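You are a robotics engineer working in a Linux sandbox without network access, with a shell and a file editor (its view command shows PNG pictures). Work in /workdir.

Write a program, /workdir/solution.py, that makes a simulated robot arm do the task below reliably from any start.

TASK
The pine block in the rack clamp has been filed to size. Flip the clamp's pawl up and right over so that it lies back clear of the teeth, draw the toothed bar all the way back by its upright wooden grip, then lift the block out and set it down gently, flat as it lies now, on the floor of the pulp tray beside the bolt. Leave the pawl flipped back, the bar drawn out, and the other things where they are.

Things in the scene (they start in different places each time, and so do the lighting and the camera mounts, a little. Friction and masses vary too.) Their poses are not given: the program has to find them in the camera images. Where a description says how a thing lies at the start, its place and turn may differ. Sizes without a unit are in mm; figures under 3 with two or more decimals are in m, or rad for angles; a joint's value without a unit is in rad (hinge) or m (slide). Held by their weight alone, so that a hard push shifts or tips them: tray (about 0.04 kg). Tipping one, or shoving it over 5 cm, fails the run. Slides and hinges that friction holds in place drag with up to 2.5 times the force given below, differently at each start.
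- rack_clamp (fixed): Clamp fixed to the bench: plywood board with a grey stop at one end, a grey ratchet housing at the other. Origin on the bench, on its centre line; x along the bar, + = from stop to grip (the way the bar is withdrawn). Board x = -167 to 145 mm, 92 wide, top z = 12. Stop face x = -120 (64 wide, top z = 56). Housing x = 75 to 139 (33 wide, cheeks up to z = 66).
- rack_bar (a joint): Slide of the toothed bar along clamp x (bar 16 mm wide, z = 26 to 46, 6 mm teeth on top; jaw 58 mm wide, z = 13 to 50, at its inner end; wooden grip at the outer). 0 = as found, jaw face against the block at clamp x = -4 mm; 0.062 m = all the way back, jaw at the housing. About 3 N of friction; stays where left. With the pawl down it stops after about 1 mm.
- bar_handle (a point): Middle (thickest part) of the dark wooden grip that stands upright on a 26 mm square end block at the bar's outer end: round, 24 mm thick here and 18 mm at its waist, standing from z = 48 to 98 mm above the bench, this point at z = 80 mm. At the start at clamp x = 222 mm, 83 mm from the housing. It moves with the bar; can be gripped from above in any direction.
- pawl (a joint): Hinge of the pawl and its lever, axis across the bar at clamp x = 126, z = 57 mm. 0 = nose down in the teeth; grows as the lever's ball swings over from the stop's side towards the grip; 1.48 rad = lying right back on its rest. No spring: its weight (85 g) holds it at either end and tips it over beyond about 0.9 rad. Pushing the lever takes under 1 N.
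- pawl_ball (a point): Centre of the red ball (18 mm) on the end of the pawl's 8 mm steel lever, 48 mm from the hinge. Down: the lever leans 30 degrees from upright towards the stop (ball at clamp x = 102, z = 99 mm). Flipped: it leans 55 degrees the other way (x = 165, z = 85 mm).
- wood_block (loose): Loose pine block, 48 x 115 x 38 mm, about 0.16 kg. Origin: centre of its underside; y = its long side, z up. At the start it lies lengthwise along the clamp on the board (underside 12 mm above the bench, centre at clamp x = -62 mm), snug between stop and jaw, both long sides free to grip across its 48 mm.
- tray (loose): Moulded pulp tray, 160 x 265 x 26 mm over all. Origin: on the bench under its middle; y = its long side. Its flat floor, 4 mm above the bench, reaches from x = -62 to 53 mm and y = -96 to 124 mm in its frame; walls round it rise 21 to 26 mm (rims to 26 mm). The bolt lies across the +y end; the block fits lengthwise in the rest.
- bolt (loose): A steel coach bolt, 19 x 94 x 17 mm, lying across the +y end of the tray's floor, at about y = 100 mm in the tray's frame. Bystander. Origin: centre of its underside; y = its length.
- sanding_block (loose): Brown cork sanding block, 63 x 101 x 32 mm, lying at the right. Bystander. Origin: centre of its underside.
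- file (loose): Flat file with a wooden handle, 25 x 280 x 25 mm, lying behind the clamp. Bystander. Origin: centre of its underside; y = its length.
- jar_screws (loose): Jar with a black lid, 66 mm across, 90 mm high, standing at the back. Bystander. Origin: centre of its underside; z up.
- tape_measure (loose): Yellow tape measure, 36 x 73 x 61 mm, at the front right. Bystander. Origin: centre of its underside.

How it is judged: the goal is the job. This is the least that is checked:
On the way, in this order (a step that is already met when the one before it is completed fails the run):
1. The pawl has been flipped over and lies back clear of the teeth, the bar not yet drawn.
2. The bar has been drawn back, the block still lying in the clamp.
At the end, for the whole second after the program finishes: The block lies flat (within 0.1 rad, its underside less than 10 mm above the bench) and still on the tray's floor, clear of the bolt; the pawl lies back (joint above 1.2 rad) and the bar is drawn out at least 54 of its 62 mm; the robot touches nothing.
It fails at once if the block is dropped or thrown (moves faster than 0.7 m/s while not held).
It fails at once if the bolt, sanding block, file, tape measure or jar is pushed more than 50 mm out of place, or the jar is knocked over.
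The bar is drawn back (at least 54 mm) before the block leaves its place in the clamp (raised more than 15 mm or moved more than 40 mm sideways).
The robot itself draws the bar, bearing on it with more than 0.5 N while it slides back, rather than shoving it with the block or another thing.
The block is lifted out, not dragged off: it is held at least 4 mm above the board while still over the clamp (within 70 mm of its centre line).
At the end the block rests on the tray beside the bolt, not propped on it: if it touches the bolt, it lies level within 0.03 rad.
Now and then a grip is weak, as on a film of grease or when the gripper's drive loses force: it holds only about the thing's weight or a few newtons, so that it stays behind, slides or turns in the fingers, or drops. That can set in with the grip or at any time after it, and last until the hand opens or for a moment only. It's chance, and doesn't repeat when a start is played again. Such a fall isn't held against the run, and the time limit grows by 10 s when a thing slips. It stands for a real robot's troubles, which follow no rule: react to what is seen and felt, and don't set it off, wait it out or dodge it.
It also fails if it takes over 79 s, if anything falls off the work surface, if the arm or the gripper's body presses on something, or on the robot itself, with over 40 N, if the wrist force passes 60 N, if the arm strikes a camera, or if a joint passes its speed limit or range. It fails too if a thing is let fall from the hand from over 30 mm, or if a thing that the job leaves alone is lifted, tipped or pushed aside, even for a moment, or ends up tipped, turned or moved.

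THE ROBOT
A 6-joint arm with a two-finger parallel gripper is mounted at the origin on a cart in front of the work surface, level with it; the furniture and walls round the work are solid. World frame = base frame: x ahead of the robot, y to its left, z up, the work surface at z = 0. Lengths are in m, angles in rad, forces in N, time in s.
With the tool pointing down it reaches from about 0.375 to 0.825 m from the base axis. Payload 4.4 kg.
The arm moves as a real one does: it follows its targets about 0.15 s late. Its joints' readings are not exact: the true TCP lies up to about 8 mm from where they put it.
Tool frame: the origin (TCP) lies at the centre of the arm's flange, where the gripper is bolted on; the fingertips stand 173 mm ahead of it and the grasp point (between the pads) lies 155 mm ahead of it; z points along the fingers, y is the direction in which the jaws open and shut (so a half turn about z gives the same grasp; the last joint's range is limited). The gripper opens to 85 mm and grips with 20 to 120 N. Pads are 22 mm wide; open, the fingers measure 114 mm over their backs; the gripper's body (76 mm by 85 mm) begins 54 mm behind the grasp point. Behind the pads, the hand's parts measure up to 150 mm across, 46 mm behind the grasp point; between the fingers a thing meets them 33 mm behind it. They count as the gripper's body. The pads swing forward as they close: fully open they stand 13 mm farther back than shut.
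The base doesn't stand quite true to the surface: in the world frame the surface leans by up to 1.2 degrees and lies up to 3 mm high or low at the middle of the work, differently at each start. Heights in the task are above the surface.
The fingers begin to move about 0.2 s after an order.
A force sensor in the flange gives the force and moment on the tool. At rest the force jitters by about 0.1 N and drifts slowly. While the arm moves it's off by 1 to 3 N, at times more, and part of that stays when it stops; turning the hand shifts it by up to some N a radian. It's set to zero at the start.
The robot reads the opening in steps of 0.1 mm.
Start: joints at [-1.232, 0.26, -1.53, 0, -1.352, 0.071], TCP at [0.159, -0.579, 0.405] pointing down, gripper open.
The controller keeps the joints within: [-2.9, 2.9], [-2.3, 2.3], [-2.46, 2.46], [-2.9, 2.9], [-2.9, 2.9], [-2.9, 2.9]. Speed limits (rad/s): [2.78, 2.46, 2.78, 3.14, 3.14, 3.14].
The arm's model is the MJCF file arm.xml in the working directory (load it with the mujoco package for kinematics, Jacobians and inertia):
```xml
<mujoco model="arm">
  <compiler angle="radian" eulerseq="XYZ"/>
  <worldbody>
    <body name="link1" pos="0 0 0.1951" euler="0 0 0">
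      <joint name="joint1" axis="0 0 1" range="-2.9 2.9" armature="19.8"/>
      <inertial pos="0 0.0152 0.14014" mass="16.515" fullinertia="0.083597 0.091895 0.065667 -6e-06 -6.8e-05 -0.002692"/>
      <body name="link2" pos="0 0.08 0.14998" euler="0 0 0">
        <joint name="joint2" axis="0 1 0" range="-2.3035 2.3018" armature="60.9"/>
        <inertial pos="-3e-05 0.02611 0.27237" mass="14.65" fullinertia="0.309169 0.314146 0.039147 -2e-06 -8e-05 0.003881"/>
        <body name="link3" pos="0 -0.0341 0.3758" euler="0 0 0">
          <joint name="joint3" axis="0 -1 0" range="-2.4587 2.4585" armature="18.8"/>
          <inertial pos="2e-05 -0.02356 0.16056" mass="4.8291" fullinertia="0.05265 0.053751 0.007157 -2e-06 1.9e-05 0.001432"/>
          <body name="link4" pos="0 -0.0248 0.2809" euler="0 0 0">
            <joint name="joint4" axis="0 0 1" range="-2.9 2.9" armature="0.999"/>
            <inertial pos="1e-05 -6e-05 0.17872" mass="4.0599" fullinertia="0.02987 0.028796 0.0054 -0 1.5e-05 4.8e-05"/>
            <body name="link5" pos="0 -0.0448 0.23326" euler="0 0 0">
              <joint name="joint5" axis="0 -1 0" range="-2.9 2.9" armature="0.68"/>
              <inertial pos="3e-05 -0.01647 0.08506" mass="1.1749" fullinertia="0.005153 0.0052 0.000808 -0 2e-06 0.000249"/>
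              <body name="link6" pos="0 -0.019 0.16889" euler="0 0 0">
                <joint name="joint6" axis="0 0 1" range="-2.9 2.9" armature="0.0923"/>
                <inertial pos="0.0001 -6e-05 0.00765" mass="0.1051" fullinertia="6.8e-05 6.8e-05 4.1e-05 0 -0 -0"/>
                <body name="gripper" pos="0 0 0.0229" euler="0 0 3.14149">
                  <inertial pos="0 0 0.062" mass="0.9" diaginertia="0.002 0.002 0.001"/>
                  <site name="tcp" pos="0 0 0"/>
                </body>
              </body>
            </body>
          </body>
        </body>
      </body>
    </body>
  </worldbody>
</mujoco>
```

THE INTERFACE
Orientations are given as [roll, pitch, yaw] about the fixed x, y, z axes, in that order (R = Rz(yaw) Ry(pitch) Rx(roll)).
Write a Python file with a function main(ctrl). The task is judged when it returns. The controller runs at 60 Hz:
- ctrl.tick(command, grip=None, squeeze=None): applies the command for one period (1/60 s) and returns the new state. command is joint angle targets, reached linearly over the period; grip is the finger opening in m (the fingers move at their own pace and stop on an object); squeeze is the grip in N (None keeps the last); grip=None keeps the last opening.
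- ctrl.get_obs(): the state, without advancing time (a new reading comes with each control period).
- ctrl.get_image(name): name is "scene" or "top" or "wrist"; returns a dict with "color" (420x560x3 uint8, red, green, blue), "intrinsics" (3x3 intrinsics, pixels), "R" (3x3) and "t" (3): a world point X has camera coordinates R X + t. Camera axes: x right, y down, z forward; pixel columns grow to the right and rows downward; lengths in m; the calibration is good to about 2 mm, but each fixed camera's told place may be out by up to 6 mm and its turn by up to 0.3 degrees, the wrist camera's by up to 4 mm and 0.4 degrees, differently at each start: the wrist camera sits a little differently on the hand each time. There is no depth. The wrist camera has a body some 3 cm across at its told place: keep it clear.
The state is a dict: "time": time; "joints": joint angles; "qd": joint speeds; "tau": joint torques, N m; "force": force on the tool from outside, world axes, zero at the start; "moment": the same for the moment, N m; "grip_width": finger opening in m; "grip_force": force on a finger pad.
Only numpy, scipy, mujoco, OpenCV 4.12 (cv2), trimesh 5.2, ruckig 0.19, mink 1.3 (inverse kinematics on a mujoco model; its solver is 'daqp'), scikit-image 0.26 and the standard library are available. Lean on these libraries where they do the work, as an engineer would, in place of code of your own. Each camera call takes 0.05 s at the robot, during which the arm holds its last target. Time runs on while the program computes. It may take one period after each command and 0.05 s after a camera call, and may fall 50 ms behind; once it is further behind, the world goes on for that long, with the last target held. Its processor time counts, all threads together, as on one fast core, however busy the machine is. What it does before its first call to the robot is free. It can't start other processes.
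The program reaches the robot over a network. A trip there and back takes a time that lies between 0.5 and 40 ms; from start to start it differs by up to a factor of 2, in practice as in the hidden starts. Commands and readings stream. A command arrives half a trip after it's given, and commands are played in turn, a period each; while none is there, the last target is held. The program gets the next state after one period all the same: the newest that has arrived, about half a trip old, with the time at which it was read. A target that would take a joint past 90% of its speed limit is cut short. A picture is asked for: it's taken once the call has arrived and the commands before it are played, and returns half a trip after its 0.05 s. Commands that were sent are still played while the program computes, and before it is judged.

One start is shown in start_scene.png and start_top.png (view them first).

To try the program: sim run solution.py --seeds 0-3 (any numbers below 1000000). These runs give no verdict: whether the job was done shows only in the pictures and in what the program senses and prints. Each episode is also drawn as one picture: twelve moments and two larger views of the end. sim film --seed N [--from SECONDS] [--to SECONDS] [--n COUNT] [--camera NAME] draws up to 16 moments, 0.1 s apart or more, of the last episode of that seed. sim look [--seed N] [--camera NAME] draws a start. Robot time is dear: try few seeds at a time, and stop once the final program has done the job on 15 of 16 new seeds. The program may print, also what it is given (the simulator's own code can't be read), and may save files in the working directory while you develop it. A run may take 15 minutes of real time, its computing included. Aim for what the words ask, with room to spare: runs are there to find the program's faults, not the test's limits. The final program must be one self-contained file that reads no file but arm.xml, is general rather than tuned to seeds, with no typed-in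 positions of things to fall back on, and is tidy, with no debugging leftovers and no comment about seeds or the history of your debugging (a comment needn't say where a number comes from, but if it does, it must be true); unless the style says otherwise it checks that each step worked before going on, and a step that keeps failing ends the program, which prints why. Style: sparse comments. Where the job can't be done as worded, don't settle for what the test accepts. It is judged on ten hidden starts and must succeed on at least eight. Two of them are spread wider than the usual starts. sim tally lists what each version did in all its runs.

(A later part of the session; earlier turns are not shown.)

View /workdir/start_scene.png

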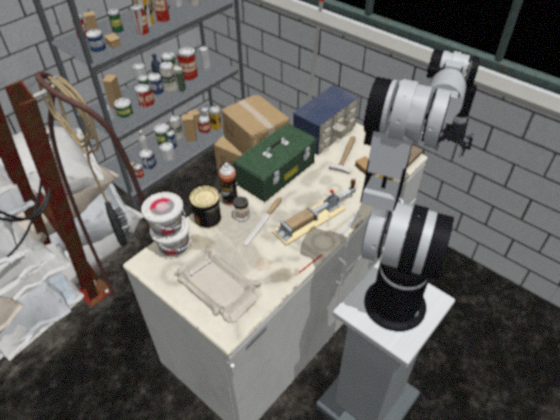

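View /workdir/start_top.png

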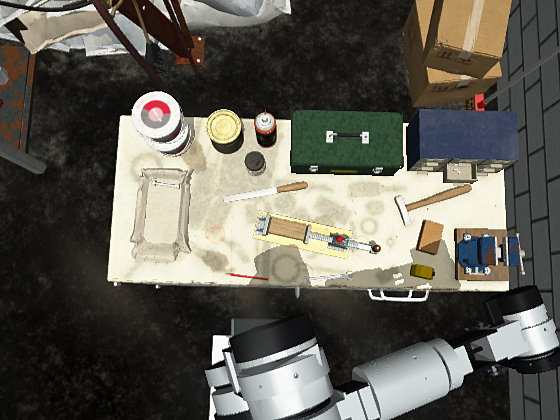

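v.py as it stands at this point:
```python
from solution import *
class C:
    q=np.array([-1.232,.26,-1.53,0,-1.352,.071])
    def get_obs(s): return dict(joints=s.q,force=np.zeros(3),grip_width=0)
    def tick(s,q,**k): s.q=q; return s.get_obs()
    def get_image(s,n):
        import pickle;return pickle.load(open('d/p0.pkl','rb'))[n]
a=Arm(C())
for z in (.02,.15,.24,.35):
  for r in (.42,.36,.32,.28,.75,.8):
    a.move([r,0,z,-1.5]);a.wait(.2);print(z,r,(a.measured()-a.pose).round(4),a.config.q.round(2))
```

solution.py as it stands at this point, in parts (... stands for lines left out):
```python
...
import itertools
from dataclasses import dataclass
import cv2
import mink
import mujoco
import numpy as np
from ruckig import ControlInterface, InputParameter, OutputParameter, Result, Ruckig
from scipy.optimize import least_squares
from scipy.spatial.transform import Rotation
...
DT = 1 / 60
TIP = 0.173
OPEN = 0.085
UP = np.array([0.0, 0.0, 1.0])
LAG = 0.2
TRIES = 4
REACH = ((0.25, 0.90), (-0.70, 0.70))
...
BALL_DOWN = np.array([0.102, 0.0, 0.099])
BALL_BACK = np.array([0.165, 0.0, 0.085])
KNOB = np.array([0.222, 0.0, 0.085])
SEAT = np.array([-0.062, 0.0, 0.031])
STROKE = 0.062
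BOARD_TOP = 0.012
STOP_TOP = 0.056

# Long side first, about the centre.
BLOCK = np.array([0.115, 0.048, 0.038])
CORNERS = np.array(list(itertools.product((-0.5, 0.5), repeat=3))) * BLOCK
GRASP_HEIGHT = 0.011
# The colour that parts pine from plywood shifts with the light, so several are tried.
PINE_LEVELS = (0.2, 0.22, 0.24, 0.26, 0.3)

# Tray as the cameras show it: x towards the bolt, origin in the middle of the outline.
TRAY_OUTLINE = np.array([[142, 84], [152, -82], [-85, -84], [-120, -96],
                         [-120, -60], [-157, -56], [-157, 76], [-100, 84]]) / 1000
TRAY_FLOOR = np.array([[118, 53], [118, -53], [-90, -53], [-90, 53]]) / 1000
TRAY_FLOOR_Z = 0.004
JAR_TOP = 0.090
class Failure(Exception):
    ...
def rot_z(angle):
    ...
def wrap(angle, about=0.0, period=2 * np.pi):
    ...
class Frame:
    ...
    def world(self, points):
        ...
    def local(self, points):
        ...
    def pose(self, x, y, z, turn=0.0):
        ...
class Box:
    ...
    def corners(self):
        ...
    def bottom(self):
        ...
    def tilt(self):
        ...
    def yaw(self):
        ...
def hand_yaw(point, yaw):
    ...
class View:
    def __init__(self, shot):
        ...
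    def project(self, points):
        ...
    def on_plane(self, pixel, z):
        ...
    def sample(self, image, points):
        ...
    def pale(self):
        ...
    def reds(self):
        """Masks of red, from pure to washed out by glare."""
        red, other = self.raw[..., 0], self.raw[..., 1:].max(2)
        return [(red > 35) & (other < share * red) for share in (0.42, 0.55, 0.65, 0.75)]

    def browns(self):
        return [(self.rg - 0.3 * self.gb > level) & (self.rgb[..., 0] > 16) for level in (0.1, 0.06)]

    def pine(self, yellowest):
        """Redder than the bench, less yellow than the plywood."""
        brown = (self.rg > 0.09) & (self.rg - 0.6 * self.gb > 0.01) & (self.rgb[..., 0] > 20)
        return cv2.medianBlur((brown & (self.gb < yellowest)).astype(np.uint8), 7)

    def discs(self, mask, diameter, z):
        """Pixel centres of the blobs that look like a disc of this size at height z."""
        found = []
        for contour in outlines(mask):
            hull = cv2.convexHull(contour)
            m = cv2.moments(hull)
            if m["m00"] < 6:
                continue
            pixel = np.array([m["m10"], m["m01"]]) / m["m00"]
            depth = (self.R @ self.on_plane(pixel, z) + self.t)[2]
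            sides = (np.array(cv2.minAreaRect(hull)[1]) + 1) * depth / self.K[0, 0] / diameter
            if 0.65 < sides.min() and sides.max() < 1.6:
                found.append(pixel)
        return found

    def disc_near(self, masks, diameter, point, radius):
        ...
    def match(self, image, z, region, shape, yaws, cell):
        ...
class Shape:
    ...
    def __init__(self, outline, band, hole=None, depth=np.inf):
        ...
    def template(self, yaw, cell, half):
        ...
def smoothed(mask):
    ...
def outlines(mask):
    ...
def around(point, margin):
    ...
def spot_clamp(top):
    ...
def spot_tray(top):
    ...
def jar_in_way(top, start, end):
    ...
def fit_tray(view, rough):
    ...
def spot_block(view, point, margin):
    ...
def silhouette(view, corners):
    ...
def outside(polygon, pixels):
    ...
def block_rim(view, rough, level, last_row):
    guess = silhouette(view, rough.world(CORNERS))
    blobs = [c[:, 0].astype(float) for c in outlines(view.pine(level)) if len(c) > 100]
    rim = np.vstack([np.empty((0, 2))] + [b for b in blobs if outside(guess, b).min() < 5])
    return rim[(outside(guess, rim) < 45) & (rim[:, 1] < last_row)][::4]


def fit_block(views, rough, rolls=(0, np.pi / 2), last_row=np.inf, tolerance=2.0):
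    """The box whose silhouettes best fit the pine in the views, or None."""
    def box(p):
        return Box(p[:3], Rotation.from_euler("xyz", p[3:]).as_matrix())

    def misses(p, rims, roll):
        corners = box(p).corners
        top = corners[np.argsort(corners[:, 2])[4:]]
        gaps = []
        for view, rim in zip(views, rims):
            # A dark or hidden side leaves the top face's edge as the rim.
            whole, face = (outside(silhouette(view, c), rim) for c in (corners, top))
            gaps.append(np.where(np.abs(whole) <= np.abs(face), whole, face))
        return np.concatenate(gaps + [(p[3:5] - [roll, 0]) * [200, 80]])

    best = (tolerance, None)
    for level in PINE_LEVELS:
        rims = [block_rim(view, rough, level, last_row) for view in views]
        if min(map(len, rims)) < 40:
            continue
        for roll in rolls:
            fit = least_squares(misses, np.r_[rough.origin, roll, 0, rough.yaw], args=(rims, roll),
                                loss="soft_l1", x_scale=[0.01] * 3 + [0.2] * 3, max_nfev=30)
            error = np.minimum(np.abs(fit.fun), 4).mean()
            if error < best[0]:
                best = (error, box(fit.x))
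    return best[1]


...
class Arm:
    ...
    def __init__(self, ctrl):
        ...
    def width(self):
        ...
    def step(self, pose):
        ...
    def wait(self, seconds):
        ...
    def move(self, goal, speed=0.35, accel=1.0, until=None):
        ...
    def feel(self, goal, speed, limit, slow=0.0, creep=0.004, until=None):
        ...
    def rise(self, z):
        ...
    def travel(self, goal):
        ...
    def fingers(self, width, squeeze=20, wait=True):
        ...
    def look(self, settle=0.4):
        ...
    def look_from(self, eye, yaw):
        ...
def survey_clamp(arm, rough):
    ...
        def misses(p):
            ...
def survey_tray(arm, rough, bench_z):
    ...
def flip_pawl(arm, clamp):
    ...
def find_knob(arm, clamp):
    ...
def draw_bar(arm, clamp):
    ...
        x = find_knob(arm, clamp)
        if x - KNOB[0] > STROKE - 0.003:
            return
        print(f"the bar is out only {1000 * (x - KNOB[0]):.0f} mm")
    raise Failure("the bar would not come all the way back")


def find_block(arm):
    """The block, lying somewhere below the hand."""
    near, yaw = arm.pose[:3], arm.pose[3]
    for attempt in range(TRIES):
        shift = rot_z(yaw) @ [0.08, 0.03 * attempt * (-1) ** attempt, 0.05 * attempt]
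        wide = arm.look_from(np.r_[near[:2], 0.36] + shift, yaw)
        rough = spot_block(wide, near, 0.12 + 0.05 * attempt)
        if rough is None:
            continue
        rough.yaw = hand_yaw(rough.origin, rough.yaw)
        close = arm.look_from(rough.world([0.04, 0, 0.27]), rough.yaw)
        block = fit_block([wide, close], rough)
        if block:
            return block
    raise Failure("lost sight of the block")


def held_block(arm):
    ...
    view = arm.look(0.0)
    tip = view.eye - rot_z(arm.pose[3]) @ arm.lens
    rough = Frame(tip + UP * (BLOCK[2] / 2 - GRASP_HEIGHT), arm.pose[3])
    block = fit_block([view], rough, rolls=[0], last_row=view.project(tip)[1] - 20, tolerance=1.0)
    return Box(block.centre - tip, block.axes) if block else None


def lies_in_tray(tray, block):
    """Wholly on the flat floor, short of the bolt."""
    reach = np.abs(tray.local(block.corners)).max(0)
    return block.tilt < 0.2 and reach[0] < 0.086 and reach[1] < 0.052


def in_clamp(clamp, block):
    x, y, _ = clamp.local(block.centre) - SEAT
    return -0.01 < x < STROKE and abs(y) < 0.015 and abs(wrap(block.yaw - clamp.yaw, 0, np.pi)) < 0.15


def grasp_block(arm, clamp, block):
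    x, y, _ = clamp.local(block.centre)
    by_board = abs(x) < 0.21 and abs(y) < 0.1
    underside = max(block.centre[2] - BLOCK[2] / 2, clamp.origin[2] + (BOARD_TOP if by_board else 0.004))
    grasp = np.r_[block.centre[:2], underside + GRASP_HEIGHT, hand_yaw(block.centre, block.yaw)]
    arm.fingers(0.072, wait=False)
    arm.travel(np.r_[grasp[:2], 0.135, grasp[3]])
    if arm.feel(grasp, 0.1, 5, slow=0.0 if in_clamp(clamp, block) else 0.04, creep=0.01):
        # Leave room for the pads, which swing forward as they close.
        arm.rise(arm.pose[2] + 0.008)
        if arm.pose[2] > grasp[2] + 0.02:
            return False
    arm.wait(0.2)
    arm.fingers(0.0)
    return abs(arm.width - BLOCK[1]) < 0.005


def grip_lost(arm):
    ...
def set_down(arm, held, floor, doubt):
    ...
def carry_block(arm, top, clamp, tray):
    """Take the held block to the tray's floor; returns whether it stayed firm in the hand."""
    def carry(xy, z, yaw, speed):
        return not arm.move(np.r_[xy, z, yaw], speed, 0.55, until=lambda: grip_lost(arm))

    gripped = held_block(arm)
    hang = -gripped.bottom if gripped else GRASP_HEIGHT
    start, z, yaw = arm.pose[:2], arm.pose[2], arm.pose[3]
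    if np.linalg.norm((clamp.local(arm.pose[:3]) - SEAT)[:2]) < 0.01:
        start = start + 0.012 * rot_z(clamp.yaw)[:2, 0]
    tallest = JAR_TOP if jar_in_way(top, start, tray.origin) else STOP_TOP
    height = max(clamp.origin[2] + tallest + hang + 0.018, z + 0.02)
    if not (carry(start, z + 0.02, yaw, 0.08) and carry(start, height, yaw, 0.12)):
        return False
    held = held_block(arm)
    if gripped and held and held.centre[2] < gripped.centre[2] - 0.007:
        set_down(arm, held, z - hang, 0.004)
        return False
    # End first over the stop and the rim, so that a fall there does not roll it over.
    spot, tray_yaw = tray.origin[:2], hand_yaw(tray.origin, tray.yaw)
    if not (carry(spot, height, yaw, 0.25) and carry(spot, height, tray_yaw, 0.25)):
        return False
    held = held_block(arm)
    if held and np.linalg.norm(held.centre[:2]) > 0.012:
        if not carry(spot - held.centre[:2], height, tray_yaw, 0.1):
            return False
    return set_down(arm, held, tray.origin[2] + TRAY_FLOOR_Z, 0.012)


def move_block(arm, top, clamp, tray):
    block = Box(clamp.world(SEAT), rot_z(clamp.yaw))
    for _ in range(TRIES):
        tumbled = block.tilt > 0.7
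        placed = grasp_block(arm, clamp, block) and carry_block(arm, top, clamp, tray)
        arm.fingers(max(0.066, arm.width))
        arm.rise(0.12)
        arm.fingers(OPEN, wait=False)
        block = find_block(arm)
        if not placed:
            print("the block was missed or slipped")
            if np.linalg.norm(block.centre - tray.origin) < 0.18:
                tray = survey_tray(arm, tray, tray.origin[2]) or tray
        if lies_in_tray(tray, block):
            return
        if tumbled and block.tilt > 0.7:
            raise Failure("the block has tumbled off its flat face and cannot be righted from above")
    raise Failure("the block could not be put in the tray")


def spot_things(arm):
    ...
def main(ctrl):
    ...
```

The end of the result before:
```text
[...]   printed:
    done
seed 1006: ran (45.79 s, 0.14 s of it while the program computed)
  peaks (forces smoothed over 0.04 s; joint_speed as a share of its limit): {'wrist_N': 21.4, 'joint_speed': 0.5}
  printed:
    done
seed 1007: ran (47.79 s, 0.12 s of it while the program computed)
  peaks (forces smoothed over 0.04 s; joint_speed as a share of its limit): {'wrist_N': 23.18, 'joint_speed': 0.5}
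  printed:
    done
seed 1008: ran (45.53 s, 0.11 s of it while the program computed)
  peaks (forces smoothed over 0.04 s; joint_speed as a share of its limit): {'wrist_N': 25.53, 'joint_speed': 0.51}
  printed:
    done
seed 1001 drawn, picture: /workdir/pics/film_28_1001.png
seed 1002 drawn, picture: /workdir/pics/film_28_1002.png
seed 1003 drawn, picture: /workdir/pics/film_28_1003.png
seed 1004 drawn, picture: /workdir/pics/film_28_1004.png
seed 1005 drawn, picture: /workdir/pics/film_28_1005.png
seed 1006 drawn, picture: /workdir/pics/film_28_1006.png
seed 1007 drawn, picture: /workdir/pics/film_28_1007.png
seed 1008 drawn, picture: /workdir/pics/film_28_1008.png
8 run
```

```bash
cd /workdir; sim film --seed 1002 --from 30 --to 66 --n 16 --camera wrist; python -c "
import cv2,numpy as np
T=[]
for s in range(1001,1009):
    I=cv2.imread(f'pics/film_28_{s}.png');T.append(np.hstack([cv2.resize(I[675:,:600],(400,300)),cv2.resize(I[675+130:675+330,700:1080],(570,300))]))
cv2.imwrite('m.png',np.vstack([np.hstack(T[i:i+2]) for i in range(0,8,2)]))"
```

View /workdir/m.png

View /workdir/pics/part_3_1002.png

```text
picture: /workdir/pics/part_3_1002.png
```

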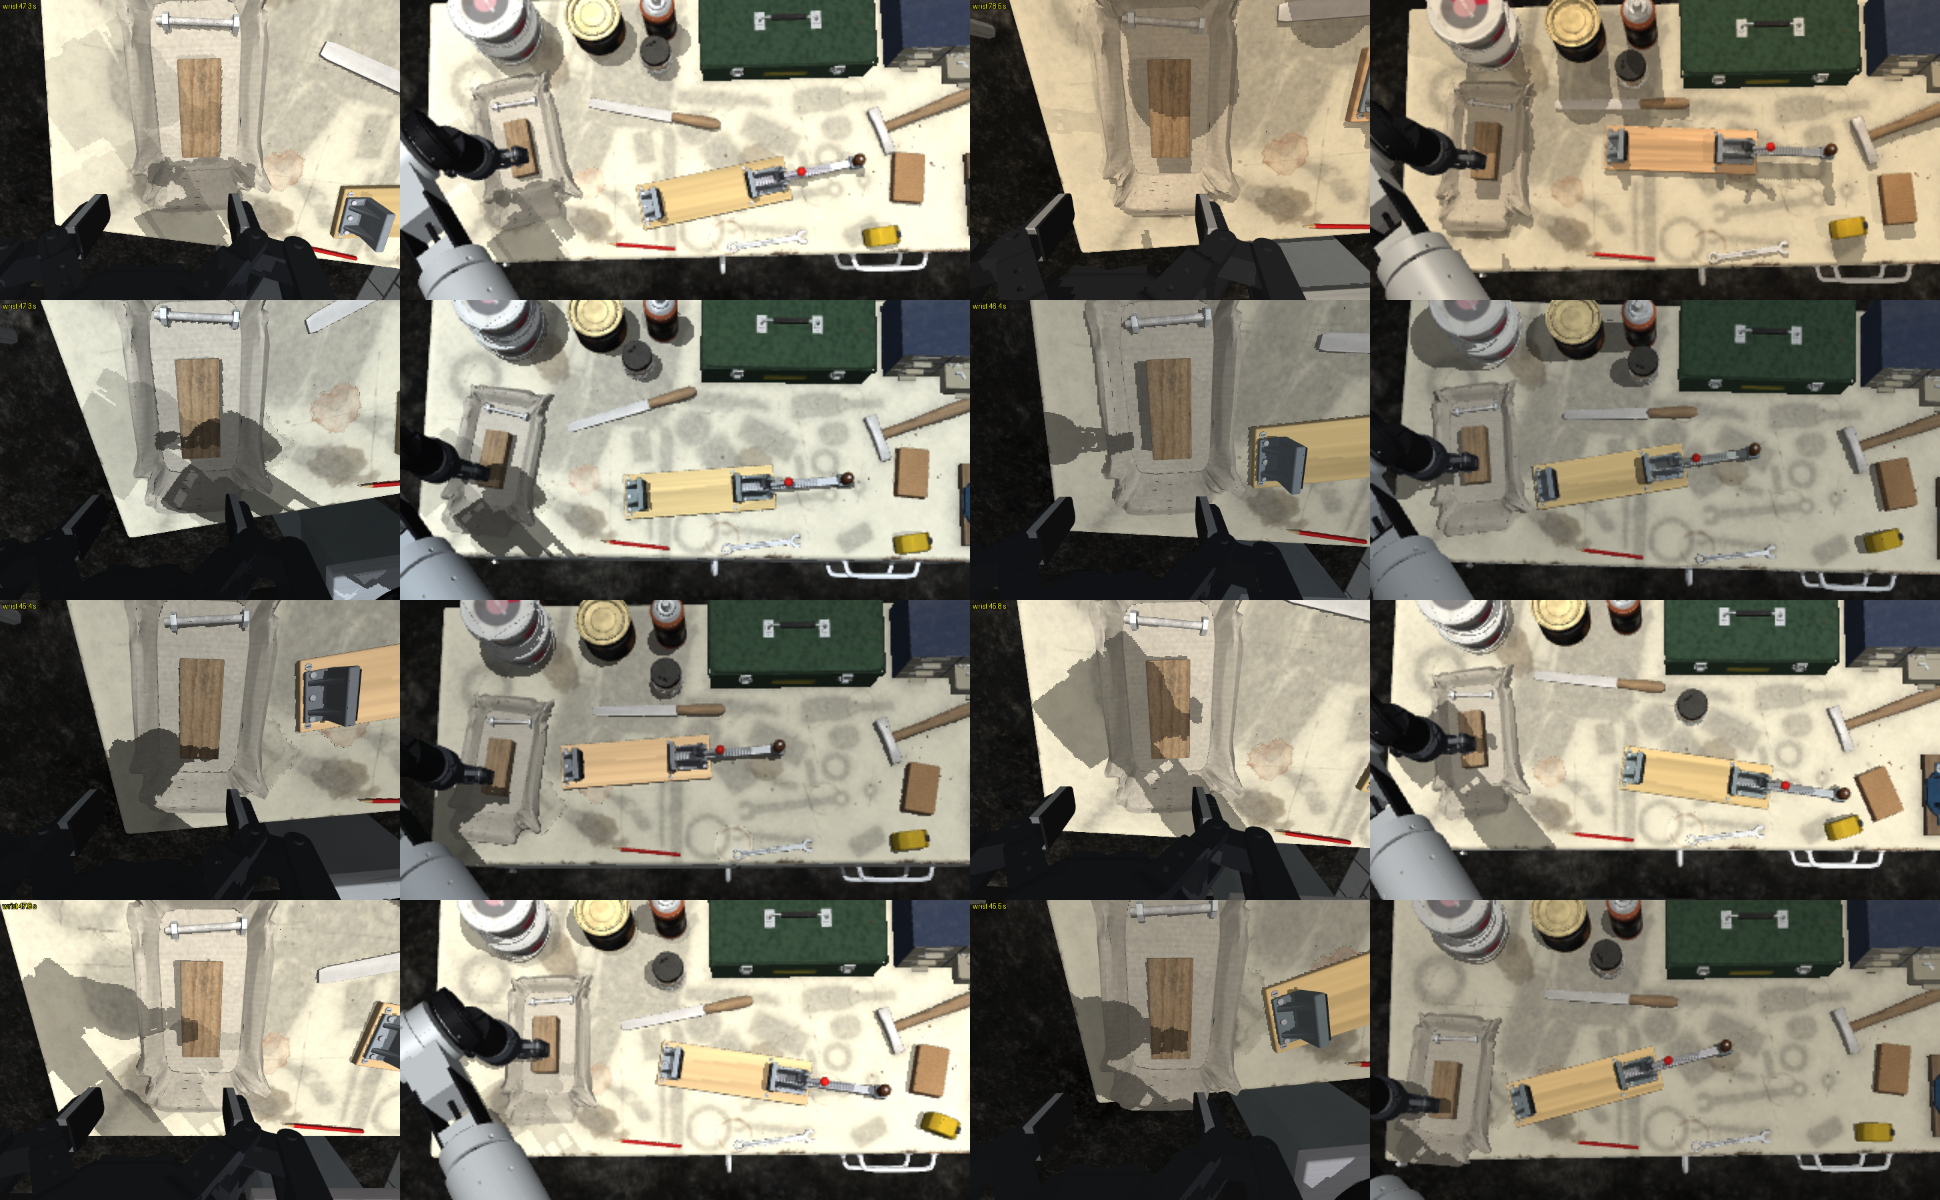

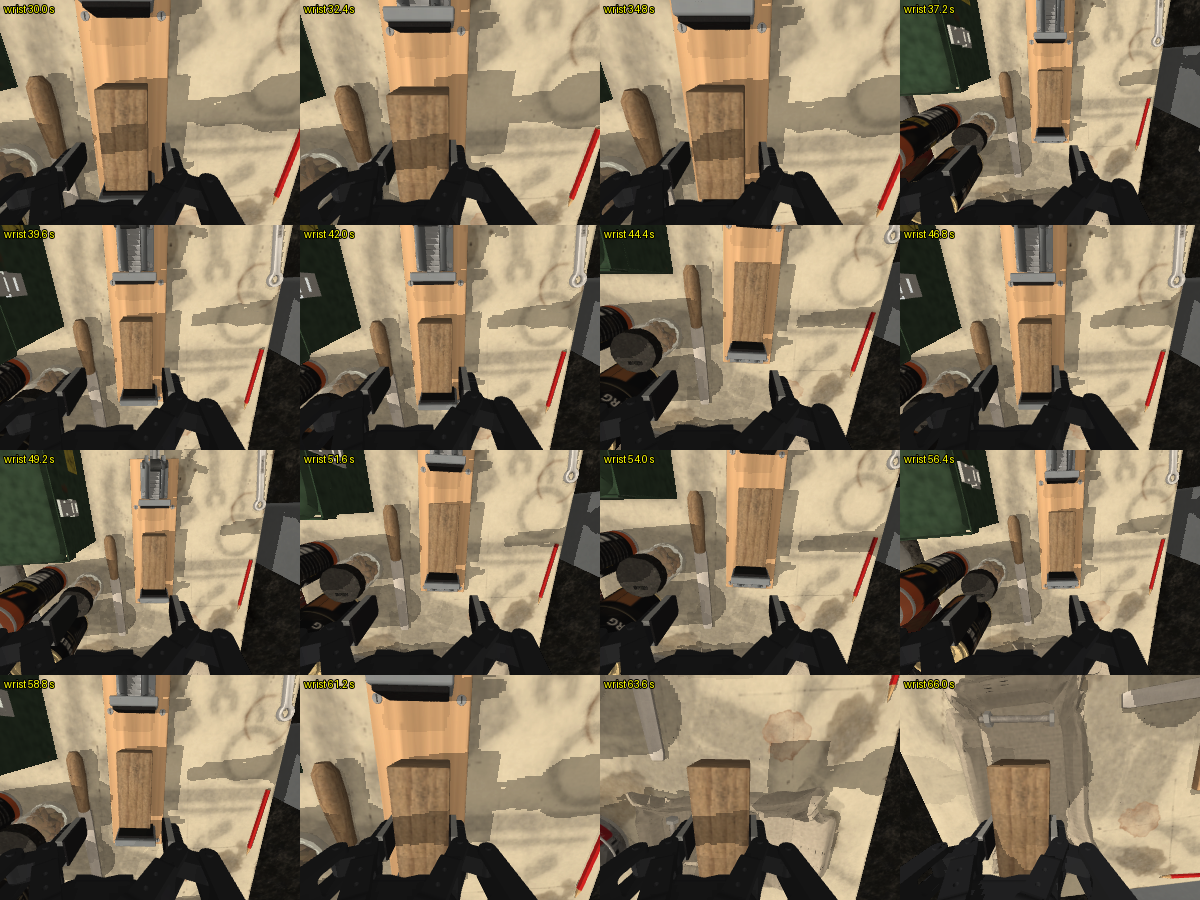

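```bash
cd /workdir; cat solution.py tail.py > dev.py; sim run dev.py --seeds 1002 | tee o.txt; f=$(grep -o 'd/r_.*pkl' o.txt); cat > v.py <<E
import pickle
from solution import *
rows=[]
o=pickle.load(open('$f','rb'));ev={e[0]:e for e in o['ev']};k=ev['survey_tray'][3]
for t,n,im in o['ims'][k:k+5]:
    v=View(im);cm=lambda f:cv2.applyColorMap(np.clip(f*255,0,255).astype(np.uint8),cv2.COLORMAP_TURBO)[:330,120:400]
    rows.append(np.hstack([im['color'][:330,120:400,::-1],cm(v.gb/.4),cm(v.rg/.4),cm((v.rg+v.gb)/.7),cm(np.log(v.rgb[...,0]/30)/2.2)]+[cm(v.pine(l)*.9) for l in (.2,.24)]))
cv2.imwrite('m.png',np.vstack(rows))
E
python v.py
```

View /workdir/m.png

```text
seed 1002: ran (50.04 s, 1.27 s of it while the program computed)
  peaks (forces smoothed over 0.04 s; joint_speed as a share of its limit): {'wrist_N': 21.0, 'joint_speed': 0.5}
  printed:
    2.1-4.6 survey_clamp (([ 0.5542, -0.077 ,  0.0095]), (-1.6259234214356253))
    21.8-24.1 find_knob 0.28476402601768497
    24.1-26.8 survey_tray (([0.554 , 0.336 , 0.0095]), (-0.05235987755982974))
    26.8-31.2 grasp_block True
    31.2-31.2 held_block (([-0.0135, -0.0261,  0.0409]), ([-0.    , -0.0044, -1.6252]))
    32.3-32.3 held_block (([-0.013 , -0.0309,  0.0289]), ([-0.    ,  0.0119, -1.632 ]))
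    32.3-34.5 set_down False
    31.2-34.5 carry_block False
    stopped: lost sight of the block
    d/r_79196.pkl
seed 1002 drawn, picture: /workdir/pics/film_29_1002.png
1 run
```

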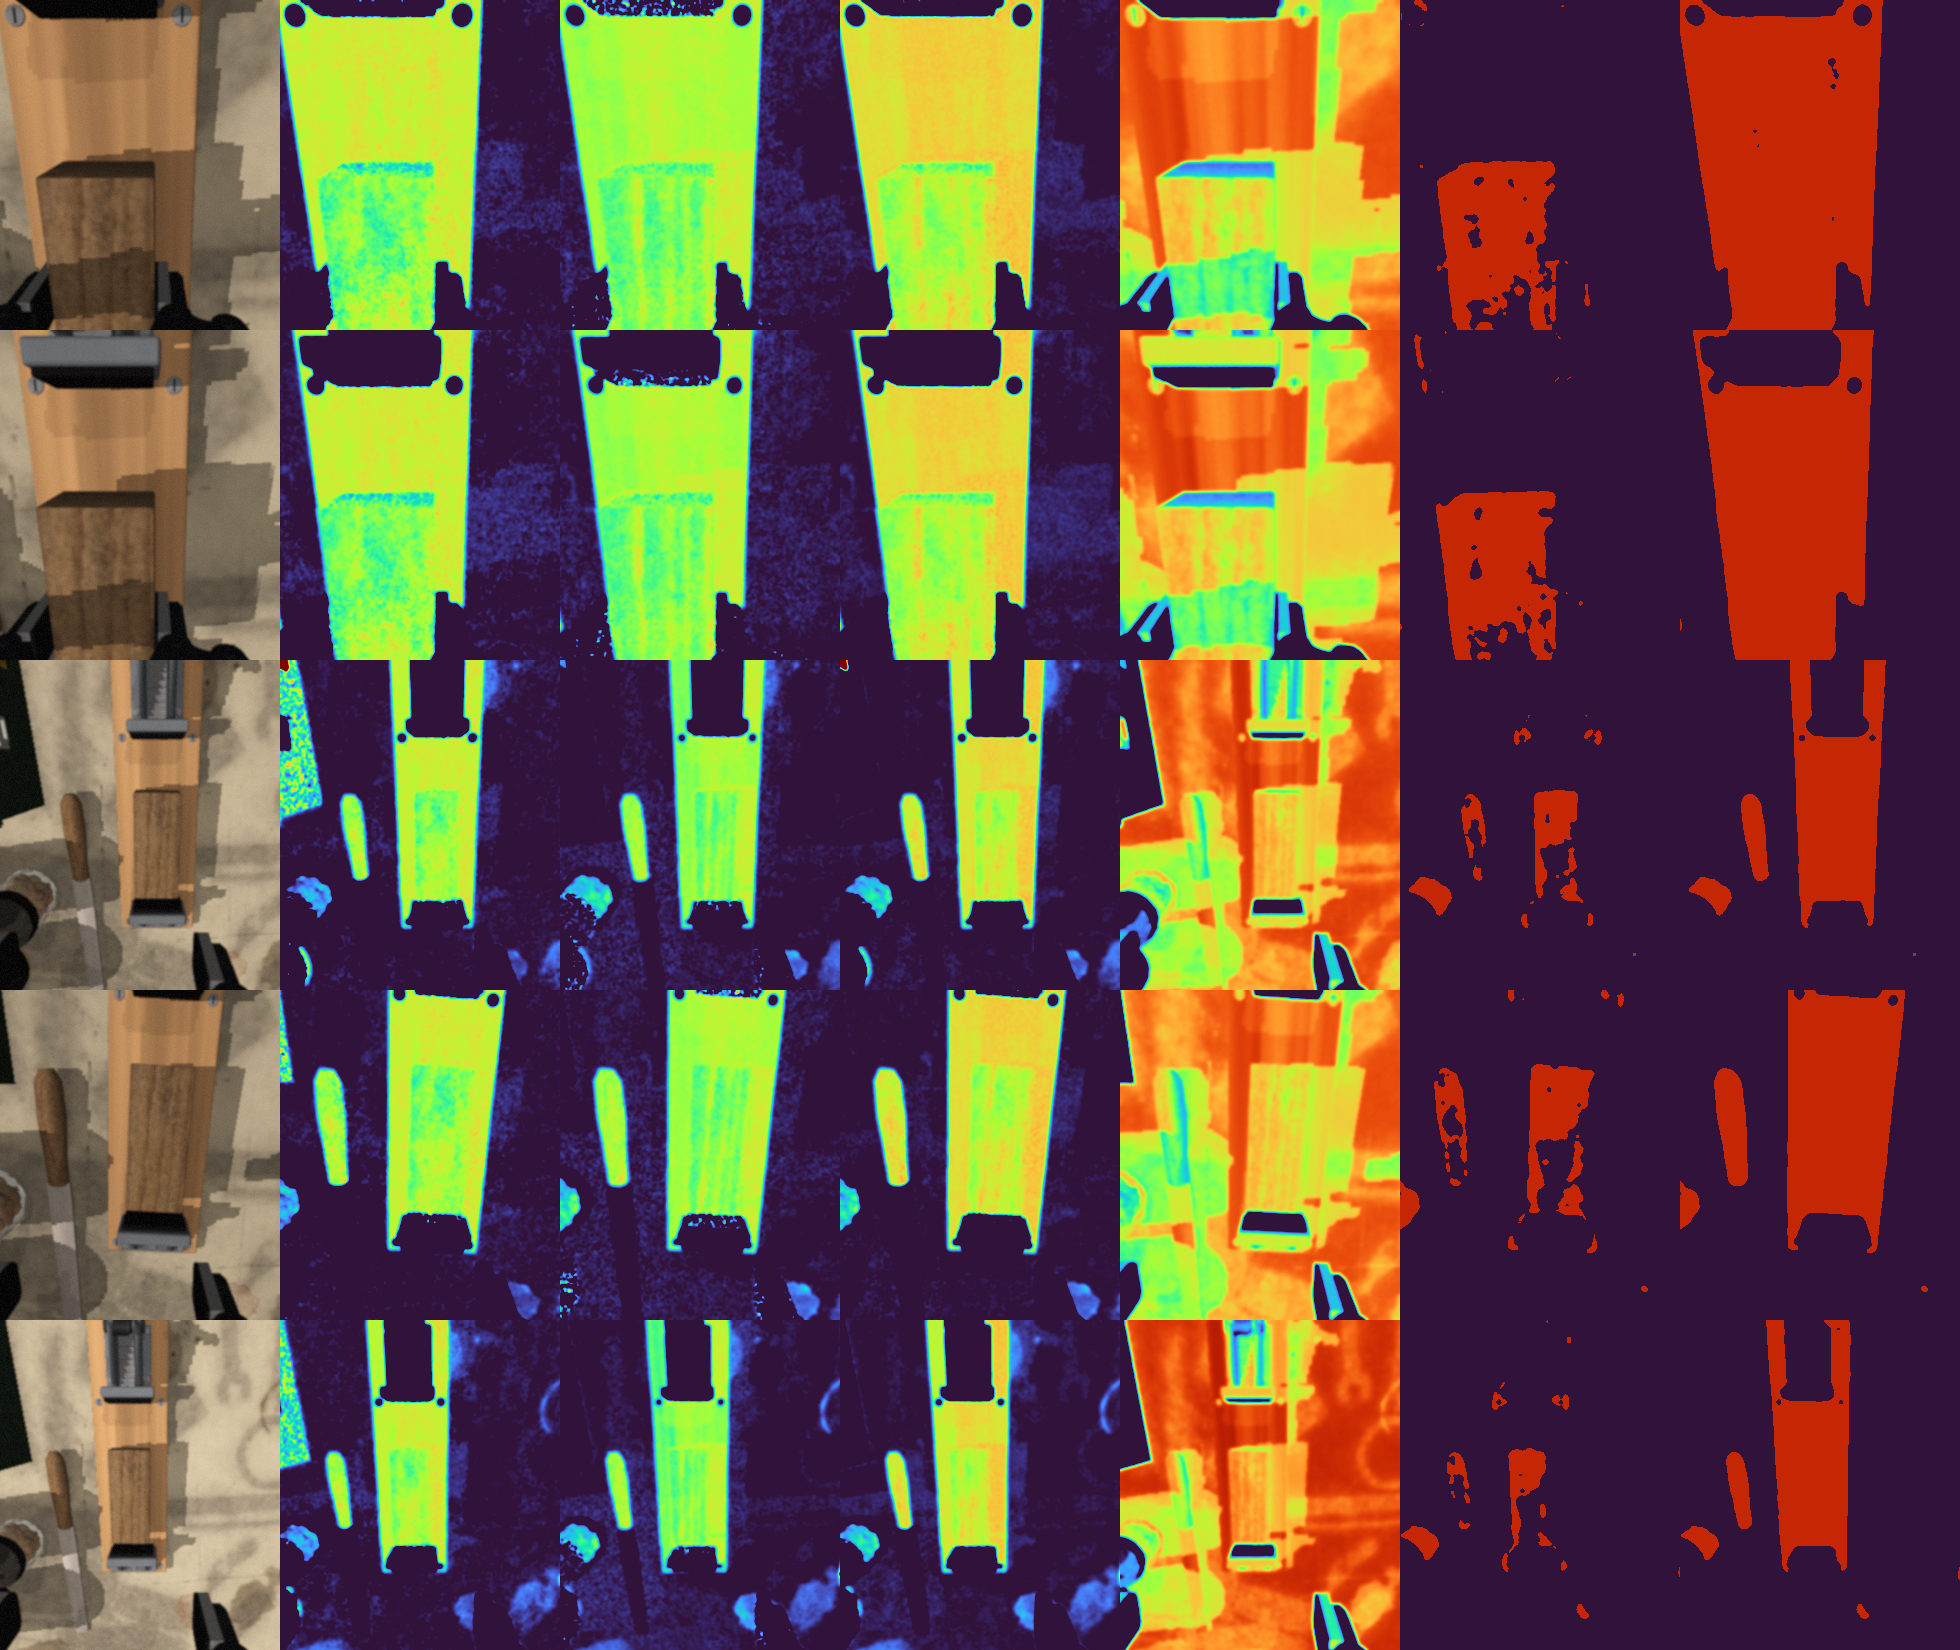

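```bash
cd /workdir; python - <<'E'
s=open('solution.py').read()
def rep(a,b):
    global s
    assert a in s,a
    s=s.replace(a,b)
def cut(a,b,new):
    global s
    i=s.index(a);j=s.index(b,i);s=s[:i]+new+s[j:]
cut("# The colour that parts","\n# Tray as",'''# The plywood's tint varies, so several colour boundaries (weight of red, limit) are tried.
PINE_LEVELS = ((0, 0.21), (0, 0.24), (0, 0.3), (0.5, 0.31), (0.5, 0.33), (1, 0.41), (1, 0.425), (1, 0.44))
''')
cut("    def pine(self","    def discs(",'''    def pine(self, level):
        """Redder than the bench, less vivid than the plywood."""
        weight, limit = level
        brown = (self.rg > 0.09) & (self.rg - 0.6 * self.gb > 0.01) & (self.rgb[..., 0] > 20)
        return cv2.medianBlur((brown & (self.gb + weight * self.rg < limit)).astype(np.uint8), 7)

''')
rep("def fit_block(views, rough, rolls","def fit_block(views, rough, possible, rolls")
rep("            if error < best[0]:\n","            if error < best[0] and possible(fit.x[:3]):\n")
cut("def find_block(","def lies_in_tray",'''def find_block(arm, bench_z, looks):
    """The block, lying somewhere below the hand, or None."""
    near, yaw = arm.pose[:3], arm.pose[3]
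    for attempt in range(looks):
        shift = rot_z(yaw) @ [0.08, 0.03 * attempt * (-1) ** attempt, 0.05 * attempt]
        wide = arm.look_from(np.r_[near[:2], 0.36] + shift, yaw)
        rough = spot_block(wide, near, 0.12 + 0.05 * attempt)
        if rough is None:
            continue
        rough.yaw = hand_yaw(rough.origin, rough.yaw)
        close = arm.look_from(rough.world([0.04, 0, 0.27]), rough.yaw)
        block = fit_block([wide, close], rough, lambda centre: 0.0 < centre[2] - bench_z < 0.075)
        if block:
            return block
    return None


def held_block(arm):
    """The block in the hand, placed relative to the fingertips, or None if it is not seen."""
    view = arm.look(0.0)
    tip = view.eye - rot_z(arm.pose[3]) @ arm.lens
    rough = Frame(tip + UP * (BLOCK[2] / 2 - GRASP_HEIGHT), arm.pose[3])

    def between_pads(centre):
        _, y, z = rough.local(centre)
        return abs(y) < 0.008 and -0.035 < z < 0.01

    block = fit_block([view], rough, between_pads, [0], view.project(tip)[1] - 20, tolerance=1.0)
    return Box(block.centre - tip, block.axes) if block else None


''')
rep("def grasp_block(arm, clamp, block):","def grasp_block(arm, clamp, block, sides_free):")
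rep("slow=0.0 if in_clamp(clamp, block) else","slow=0.0 if sides_free else")
rep("hang = -gripped.bottom if gripped else GRASP_HEIGHT","hang = max(-gripped.bottom if gripped else 0.0, GRASP_HEIGHT)")
cut("def move_block(","        if not placed:",'''def move_block(arm, top, clamp, tray):
    block, sides_free = Box(clamp.world(SEAT), rot_z(clamp.yaw)), True
    for _ in range(TRIES):
        tumbled = block.tilt > 0.7
        placed = grasp_block(arm, clamp, block, sides_free) and carry_block(arm, top, clamp, tray)
        arm.fingers(max(0.066, arm.width))
        arm.rise(0.12)
        arm.fingers(OPEN, wait=False)
        # Pine on plywood can be hard to see: in the clamp, feel for it where it was let go.
        let_go = Box(np.r_[arm.pose[:2], clamp.world(SEAT)[2]], rot_z(arm.pose[3]))
        over_clamp = in_clamp(clamp, let_go)
        seen = find_block(arm, clamp.origin[2], 1 if over_clamp else TRIES)
        if not (seen or over_clamp):
            raise Failure("lost sight of the block")
        block, sides_free = seen or let_go, bool(seen) and in_clamp(clamp, seen)
''')
open('solution.py','w').write(s)
E
cat > t3.py <<'E'
import pickle,time,glob
from solution import *
import solution as S
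np.set_printoptions(precision=3,suppress=True)
om=View.match;MS=[]
def m(self,*a):
    r=om(self,*a);MS.append(round(r[0],2));return r
View.match=m
ols=S.least_squares;E=[]
def ls(*a,**k):
    f=ols(*a,**k);E.append(round(float(np.minimum(abs(f.fun),4).mean()),1));return f
S.least_squares=ls
for f in sorted(glob.glob('d/r_*.pkl')):
    o=pickle.load(open(f,'rb'));I=o['ims'];L=o['log']
    ev={e[0]:e for e in o['ev'][::-1]};k=ev['survey_tray'][3];c=Frame(*ev['survey_clamp'][4])
    if 'held_block' not in ev: continue
    print(f)
    class A: pass
    for e in o['ev']:
        if e[0]!='held_block':continue
        t,n,im=I[e[3]-1]
        a=A();a.pose=L[L[:,0]<=t][-1,1:5];a.lens=np.array([.0832,-.0255,.1415]);a.look=lambda s:View(im)
        E.clear();t0=time.process_time();h=held_block(a);print('  ',h and (h.centre,round(float(h.tilt),2)),E,round(time.process_time()-t0,2))
    P=[(e[3],e[4][0]) for e in o['ev'] if e[0]=='find_block']
    if '79196' in f: P=[(k+4+2*i,c.world(SEAT)) for i in range(4)]
    for k,near in P:
        E.clear();MS.clear();t0=time.process_time()
        w,cl=View(I[k-2][2]),View(I[k-1][2]);r=spot_block(w,near,.12);b=r and fit_block([w,cl],r,lambda p:0<p[2]-c.origin[2]<.075);print('  F',max(MS),b and (c.local(b.centre),round(float(b.tilt),2)),E[::2],min(E[1::2]),round(time.process_time()-t0,2))
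E
python t3.py
```

```text
d/r_13953.pkl
   (array([-0.   ,  0.002,  0.002]), 0.0) [0.6, 0.4, 0.3, 0.7, 0.4, 0.7, 0.4, 0.3] 0.15
   (array([ 0.002,  0.011, -0.014]), 0.0) [0.7, 0.3, 0.2, 0.6, 0.2, 0.5, 0.2, 0.2] 0.14
   (array([ 0.001,  0.003, -0.014]), 0.0) [0.8, 0.5, 0.5, 0.9, 0.4, 0.5, 0.5, 0.5] 0.14
   (array([-0.   , -0.   ,  0.002]), 0.0) [0.5, 0.3, 0.3, 0.5, 0.3, 0.5, 0.3, 0.3] 0.12
   (array([ 0.001, -0.   ,  0.002]), 0.0) [0.5, 0.3, 0.2, 0.5, 0.3, 0.7, 0.3, 0.2] 0.11
   (array([0.   , 0.001, 0.003]), 0.02) [0.4, 0.4, 0.4, 0.4, 0.4, 0.4, 0.4, 0.4] 0.1
  F 0.94 (array([-0.061,  0.   ,  0.026]), 0.03) [1.0, 0.5, 0.4, 0.8, 0.5, 0.5, 0.4, 0.4] 1.4 0.43
  F 0.89 (array([-0.451, -0.008,  0.009]), 0.03) [0.3, 0.3, 0.3, 0.3, 0.3, 0.3, 0.3, 0.3] 1.6 0.39
d/r_17394.pkl
   (array([0.002, 0.003, 0.004]), 0.01) [0.7, 0.3, 0.3, 0.6, 0.4, 0.7, 0.7, 0.5] 0.1
   (array([0.002, 0.003, 0.005]), 0.01) [0.9, 0.2, 0.2, 0.6, 0.5, 0.6, 0.7, 0.4] 0.11
   (array([-0.003,  0.002,  0.006]), 0.02) [0.8, 0.3, 0.2, 0.7, 0.4, 0.7, 0.8, 0.4] 0.11
  F 0.93 (array([-0.442, -0.229,  0.021]), 0.03) [2.1, 0.3, 0.3, 0.8, 0.3, 0.6, 0.3, 0.3] 1.5 0.42
d/r_28108.pkl
   (array([0.002, 0.005, 0.006]), 0.01) [1.0, 0.4, 0.4, 0.7, 0.4, 0.8, 0.8, 0.4] 0.13
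   (array([0.004, 0.005, 0.006]), 0.01) [0.8, 0.3, 0.4, 0.7, 0.5, 0.9, 0.7, 0.4] 0.13
   (array([-0.003,  0.004,  0.009]), 0.01) [0.6, 0.5, 0.5, 0.6, 0.5, 0.8, 0.5, 0.5] 0.12
  F 0.93 (array([-0.371,  0.096,  0.017]), 0.01) [0.3, 0.3, 0.3, 0.3, 0.3, 0.3, 0.3, 0.3] 1.5 0.36
d/r_37525.pkl
   (array([0.001, 0.003, 0.002]), 0.0) [0.8, 0.4, 0.4, 0.7, 0.6, 0.8, 0.8, 0.5] 0.13
   (array([0.002, 0.003, 0.002]), 0.0) [0.7, 0.4, 0.4, 0.6, 0.6, 0.6, 0.6, 0.5] 0.12
   (array([-0.002,  0.002,  0.004]), 0.0) [0.8, 0.2, 0.2, 0.8, 0.3, 0.8, 0.8, 0.2] 0.11
  F 0.89 (array([-0.347,  0.105,  0.014]), 0.04) [2.4, 0.4, 0.4, 2.2, 0.4, 1.2, 0.4, 0.4] 1.3 0.45
d/r_41212.pkl
   (array([ 0.001, -0.002,  0.01 ]), 0.03) [1.4, 0.8, 2.7, 1.1, 1.1, 1.1, 1.2, 2.1] 0.16
   (array([0.002, 0.001, 0.011]), 0.01) [0.7, 0.4, 2.8, 0.7, 0.6, 0.7, 1.5, 2.7] 0.18
   (array([0.002, 0.001, 0.009]), 0.01) [1.0, 0.6, 2.2, 0.8, 0.7, 0.8, 0.9, 1.5] 0.13
   (array([-0.001,  0.002,  0.013]), 0.03) [1.0, 0.7, 0.5, 0.8, 0.8, 0.8, 0.9, 0.7] 0.11
  F 0.86 (array([-0.064, -0.005,  0.028]), 0.11) [2.7, 0.9, 2.7, 2.4, 1.4, 2.3, 1.7, 1.4] 1.6 0.59
  F 0.87 (array([-0.064, -0.005,  0.028]), 0.1) [2.5, 0.8, 2.7, 2.5, 1.2, 2.3, 1.8, 1.2] 1.3 0.57
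  F 0.94 (array([-0.327, -0.018,  0.026]), 0.02) [2.5, 0.5, 0.5, 2.3, 0.5, 1.8, 0.6, 0.5] 1.5 0.42
d/r_47949.pkl
   (array([0.   , 0.005, 0.005]), 0.03) [1.3, 0.5, 1.3, 1.1, 0.7, 1.2, 0.8, 3.0] 0.13
   (array([ 0.005,  0.007, -0.002]), 0.01) [1.2, 1.0, 2.2, 0.8, 1.1, 1.2, 1.1, 1.1] 0.13
   (array([-0.004, -0.001,  0.01 ]), 0.02) [1.5, 0.6, 0.4, 1.5, 0.7, 1.7, 0.7, 0.7] 0.12
  F 0.91 (array([-0.36 ,  0.026,  0.019]), 0.04) [2.3, 0.5, 0.5, 2.4, 0.7, 2.5, 0.9, 0.5] 1.4 0.47
d/r_54878.pkl
   (array([0.003, 0.003, 0.001]), 0.07) [0.9, 2.1, 1.8, 2.7, 1.8, 1.8, 1.8, 1.8] 0.19
   (array([ 0.006,  0.004, -0.002]), 0.02) [0.8, 2.3, 2.5, 2.5, 2.5, 2.3, 2.5, 2.5] 0.14
   (array([ 0.022,  0.008, -0.004]), 0.17) [2.9, 1.0, 1.0, 1.8, 0.6, 1.6, 0.8, 0.7] 0.15
   (array([-0.001,  0.002,  0.005]), 0.02) [1.0, 0.4, 0.4, 1.0, 0.4, 0.8, 0.4, 0.4] 0.12
   (array([-0.   ,  0.003,  0.002]), 0.0) [0.9, 0.5, 0.5, 1.0, 0.8, 0.9, 0.8, 0.5] 0.11
   (array([-0.001,  0.002,  0.003]), 0.01) [0.9, 0.2, 0.2, 0.8, 0.6, 0.8, 0.7, 0.2] 0.11
  F 0.91 (array([-0.367, -0.001,  0.017]), 0.02) [2.0, 0.4, 0.4, 1.2, 0.4, 0.5, 0.5, 0.4] 1.2 0.43
  F 0.91 (array([-0.359, -0.042,  0.017]), 0.03) [2.0, 0.4, 0.4, 1.3, 0.4, 0.6, 0.4, 0.4] 1.4 0.45
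d/r_67227.pkl
   (array([ 0.003,  0.003, -0.005]), 0.04) [1.3, 0.5, 0.9, 0.9, 0.5, 0.8, 0.7, 0.7] 0.12
   (array([-0.   ,  0.001,  0.005]), 0.0) [1.7, 0.5, 0.5, 0.9, 0.7, 1.0, 0.7, 0.7] 0.12
   (array([-0.002,  0.002,  0.004]), 0.01) [1.4, 0.3, 0.3, 1.3, 0.6, 0.8, 0.8, 0.7] 0.12
  F 0.88 (array([-0.319, -0.116,  0.011]), 0.03) [2.1, 0.4, 0.4, 2.4, 0.4, 2.3, 0.6, 0.4] 1.2 0.45
d/r_79196.pkl
   (array([ 0.001,  0.002, -0.002]), 0.07) [0.9, 0.3, 0.3, 1.0, 1.7, 0.9, 1.7, 2.6] 0.16
   (array([ 0.001,  0.002, -0.002]), 0.09) [0.8, 0.3, 0.3, 0.8, 2.1, 2.0, 1.7, 2.5] 0.16
  F 0.73 (array([-0.054,  0.002,  0.023]), 0.14) [1.8, 2.6, 2.6, 1.8, 2.7, 2.6, 2.7, 3.0] 1.9 0.68
  F 0.64 None [2.0, 2.5, 2.5, 2.7, 2.7, 2.9, 2.7, 2.5] 2.0 0.63
  F 0.69 (array([-0.053,  0.002,  0.018]), 0.07) [2.0, 2.5, 2.5, 2.3, 2.9, 2.6, 3.0, 2.8] 2.2 0.65
  F 0.77 None [2.1, 2.5, 2.5, 2.5, 2.9, 2.4, 2.6, 2.6] 2.2 0.62
d/r_86695.pkl
   (array([-0.001, -0.002,  0.009]), 0.02) [1.5, 0.9, 1.1, 1.2, 1.1, 1.2, 1.1, 1.1] 0.12
   (array([ 0.001, -0.001,  0.009]), 0.03) [1.2, 0.8, 1.8, 1.1, 1.1, 1.1, 1.1, 1.1] 0.11
   (array([ 0.003, -0.001,  0.012]), 0.01) [2.0, 1.2, 0.8, 1.4, 1.0, 1.0, 1.1, 1.2] 0.11
  F 0.93 (array([-0.414, -0.032,  0.028]), 0.0) [3.0, 0.6, 0.3, 2.1, 1.8, 2.3, 1.8, 0.3] 1.0 0.35
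d/r_90461.pkl
   (array([0.001, 0.004, 0.007]), 0.0) [0.8, 0.4, 0.4, 0.8, 0.7, 0.9, 0.8, 0.7] 0.12
   (array([0.005, 0.005, 0.004]), 0.01) [1.7, 0.5, 3.1, 3.0, 1.4, 3.2, 3.1, 1.9] 0.15
   (array([ 0.001, -0.001,  0.012]), 0.17) [1.6, 0.5, 0.5, 1.9, 0.6, 2.8, 1.8, 0.7] 0.14
   (array([ 0.002, -0.   ,  0.013]), 0.18) [1.7, 0.6, 0.5, 2.9, 1.3, 3.2, 1.7, 1.6] 0.13
   (array([0.001, 0.002, 0.012]), 0.16) [2.8, 0.5, 0.5, 2.7, 1.1, 2.5, 2.0, 0.9] 0.13
  F 0.93 (array([-0.228,  0.057,  0.032]), 0.25) [2.6, 0.7, 0.7, 2.5, 1.8, 2.3, 2.3, 1.7] 1.2 0.46
  F 0.93 (array([-0.332,  0.09 ,  0.022]), 0.01) [2.4, 0.4, 0.4, 2.9, 2.2, 2.8, 2.2, 2.3] 1.2 0.44
```

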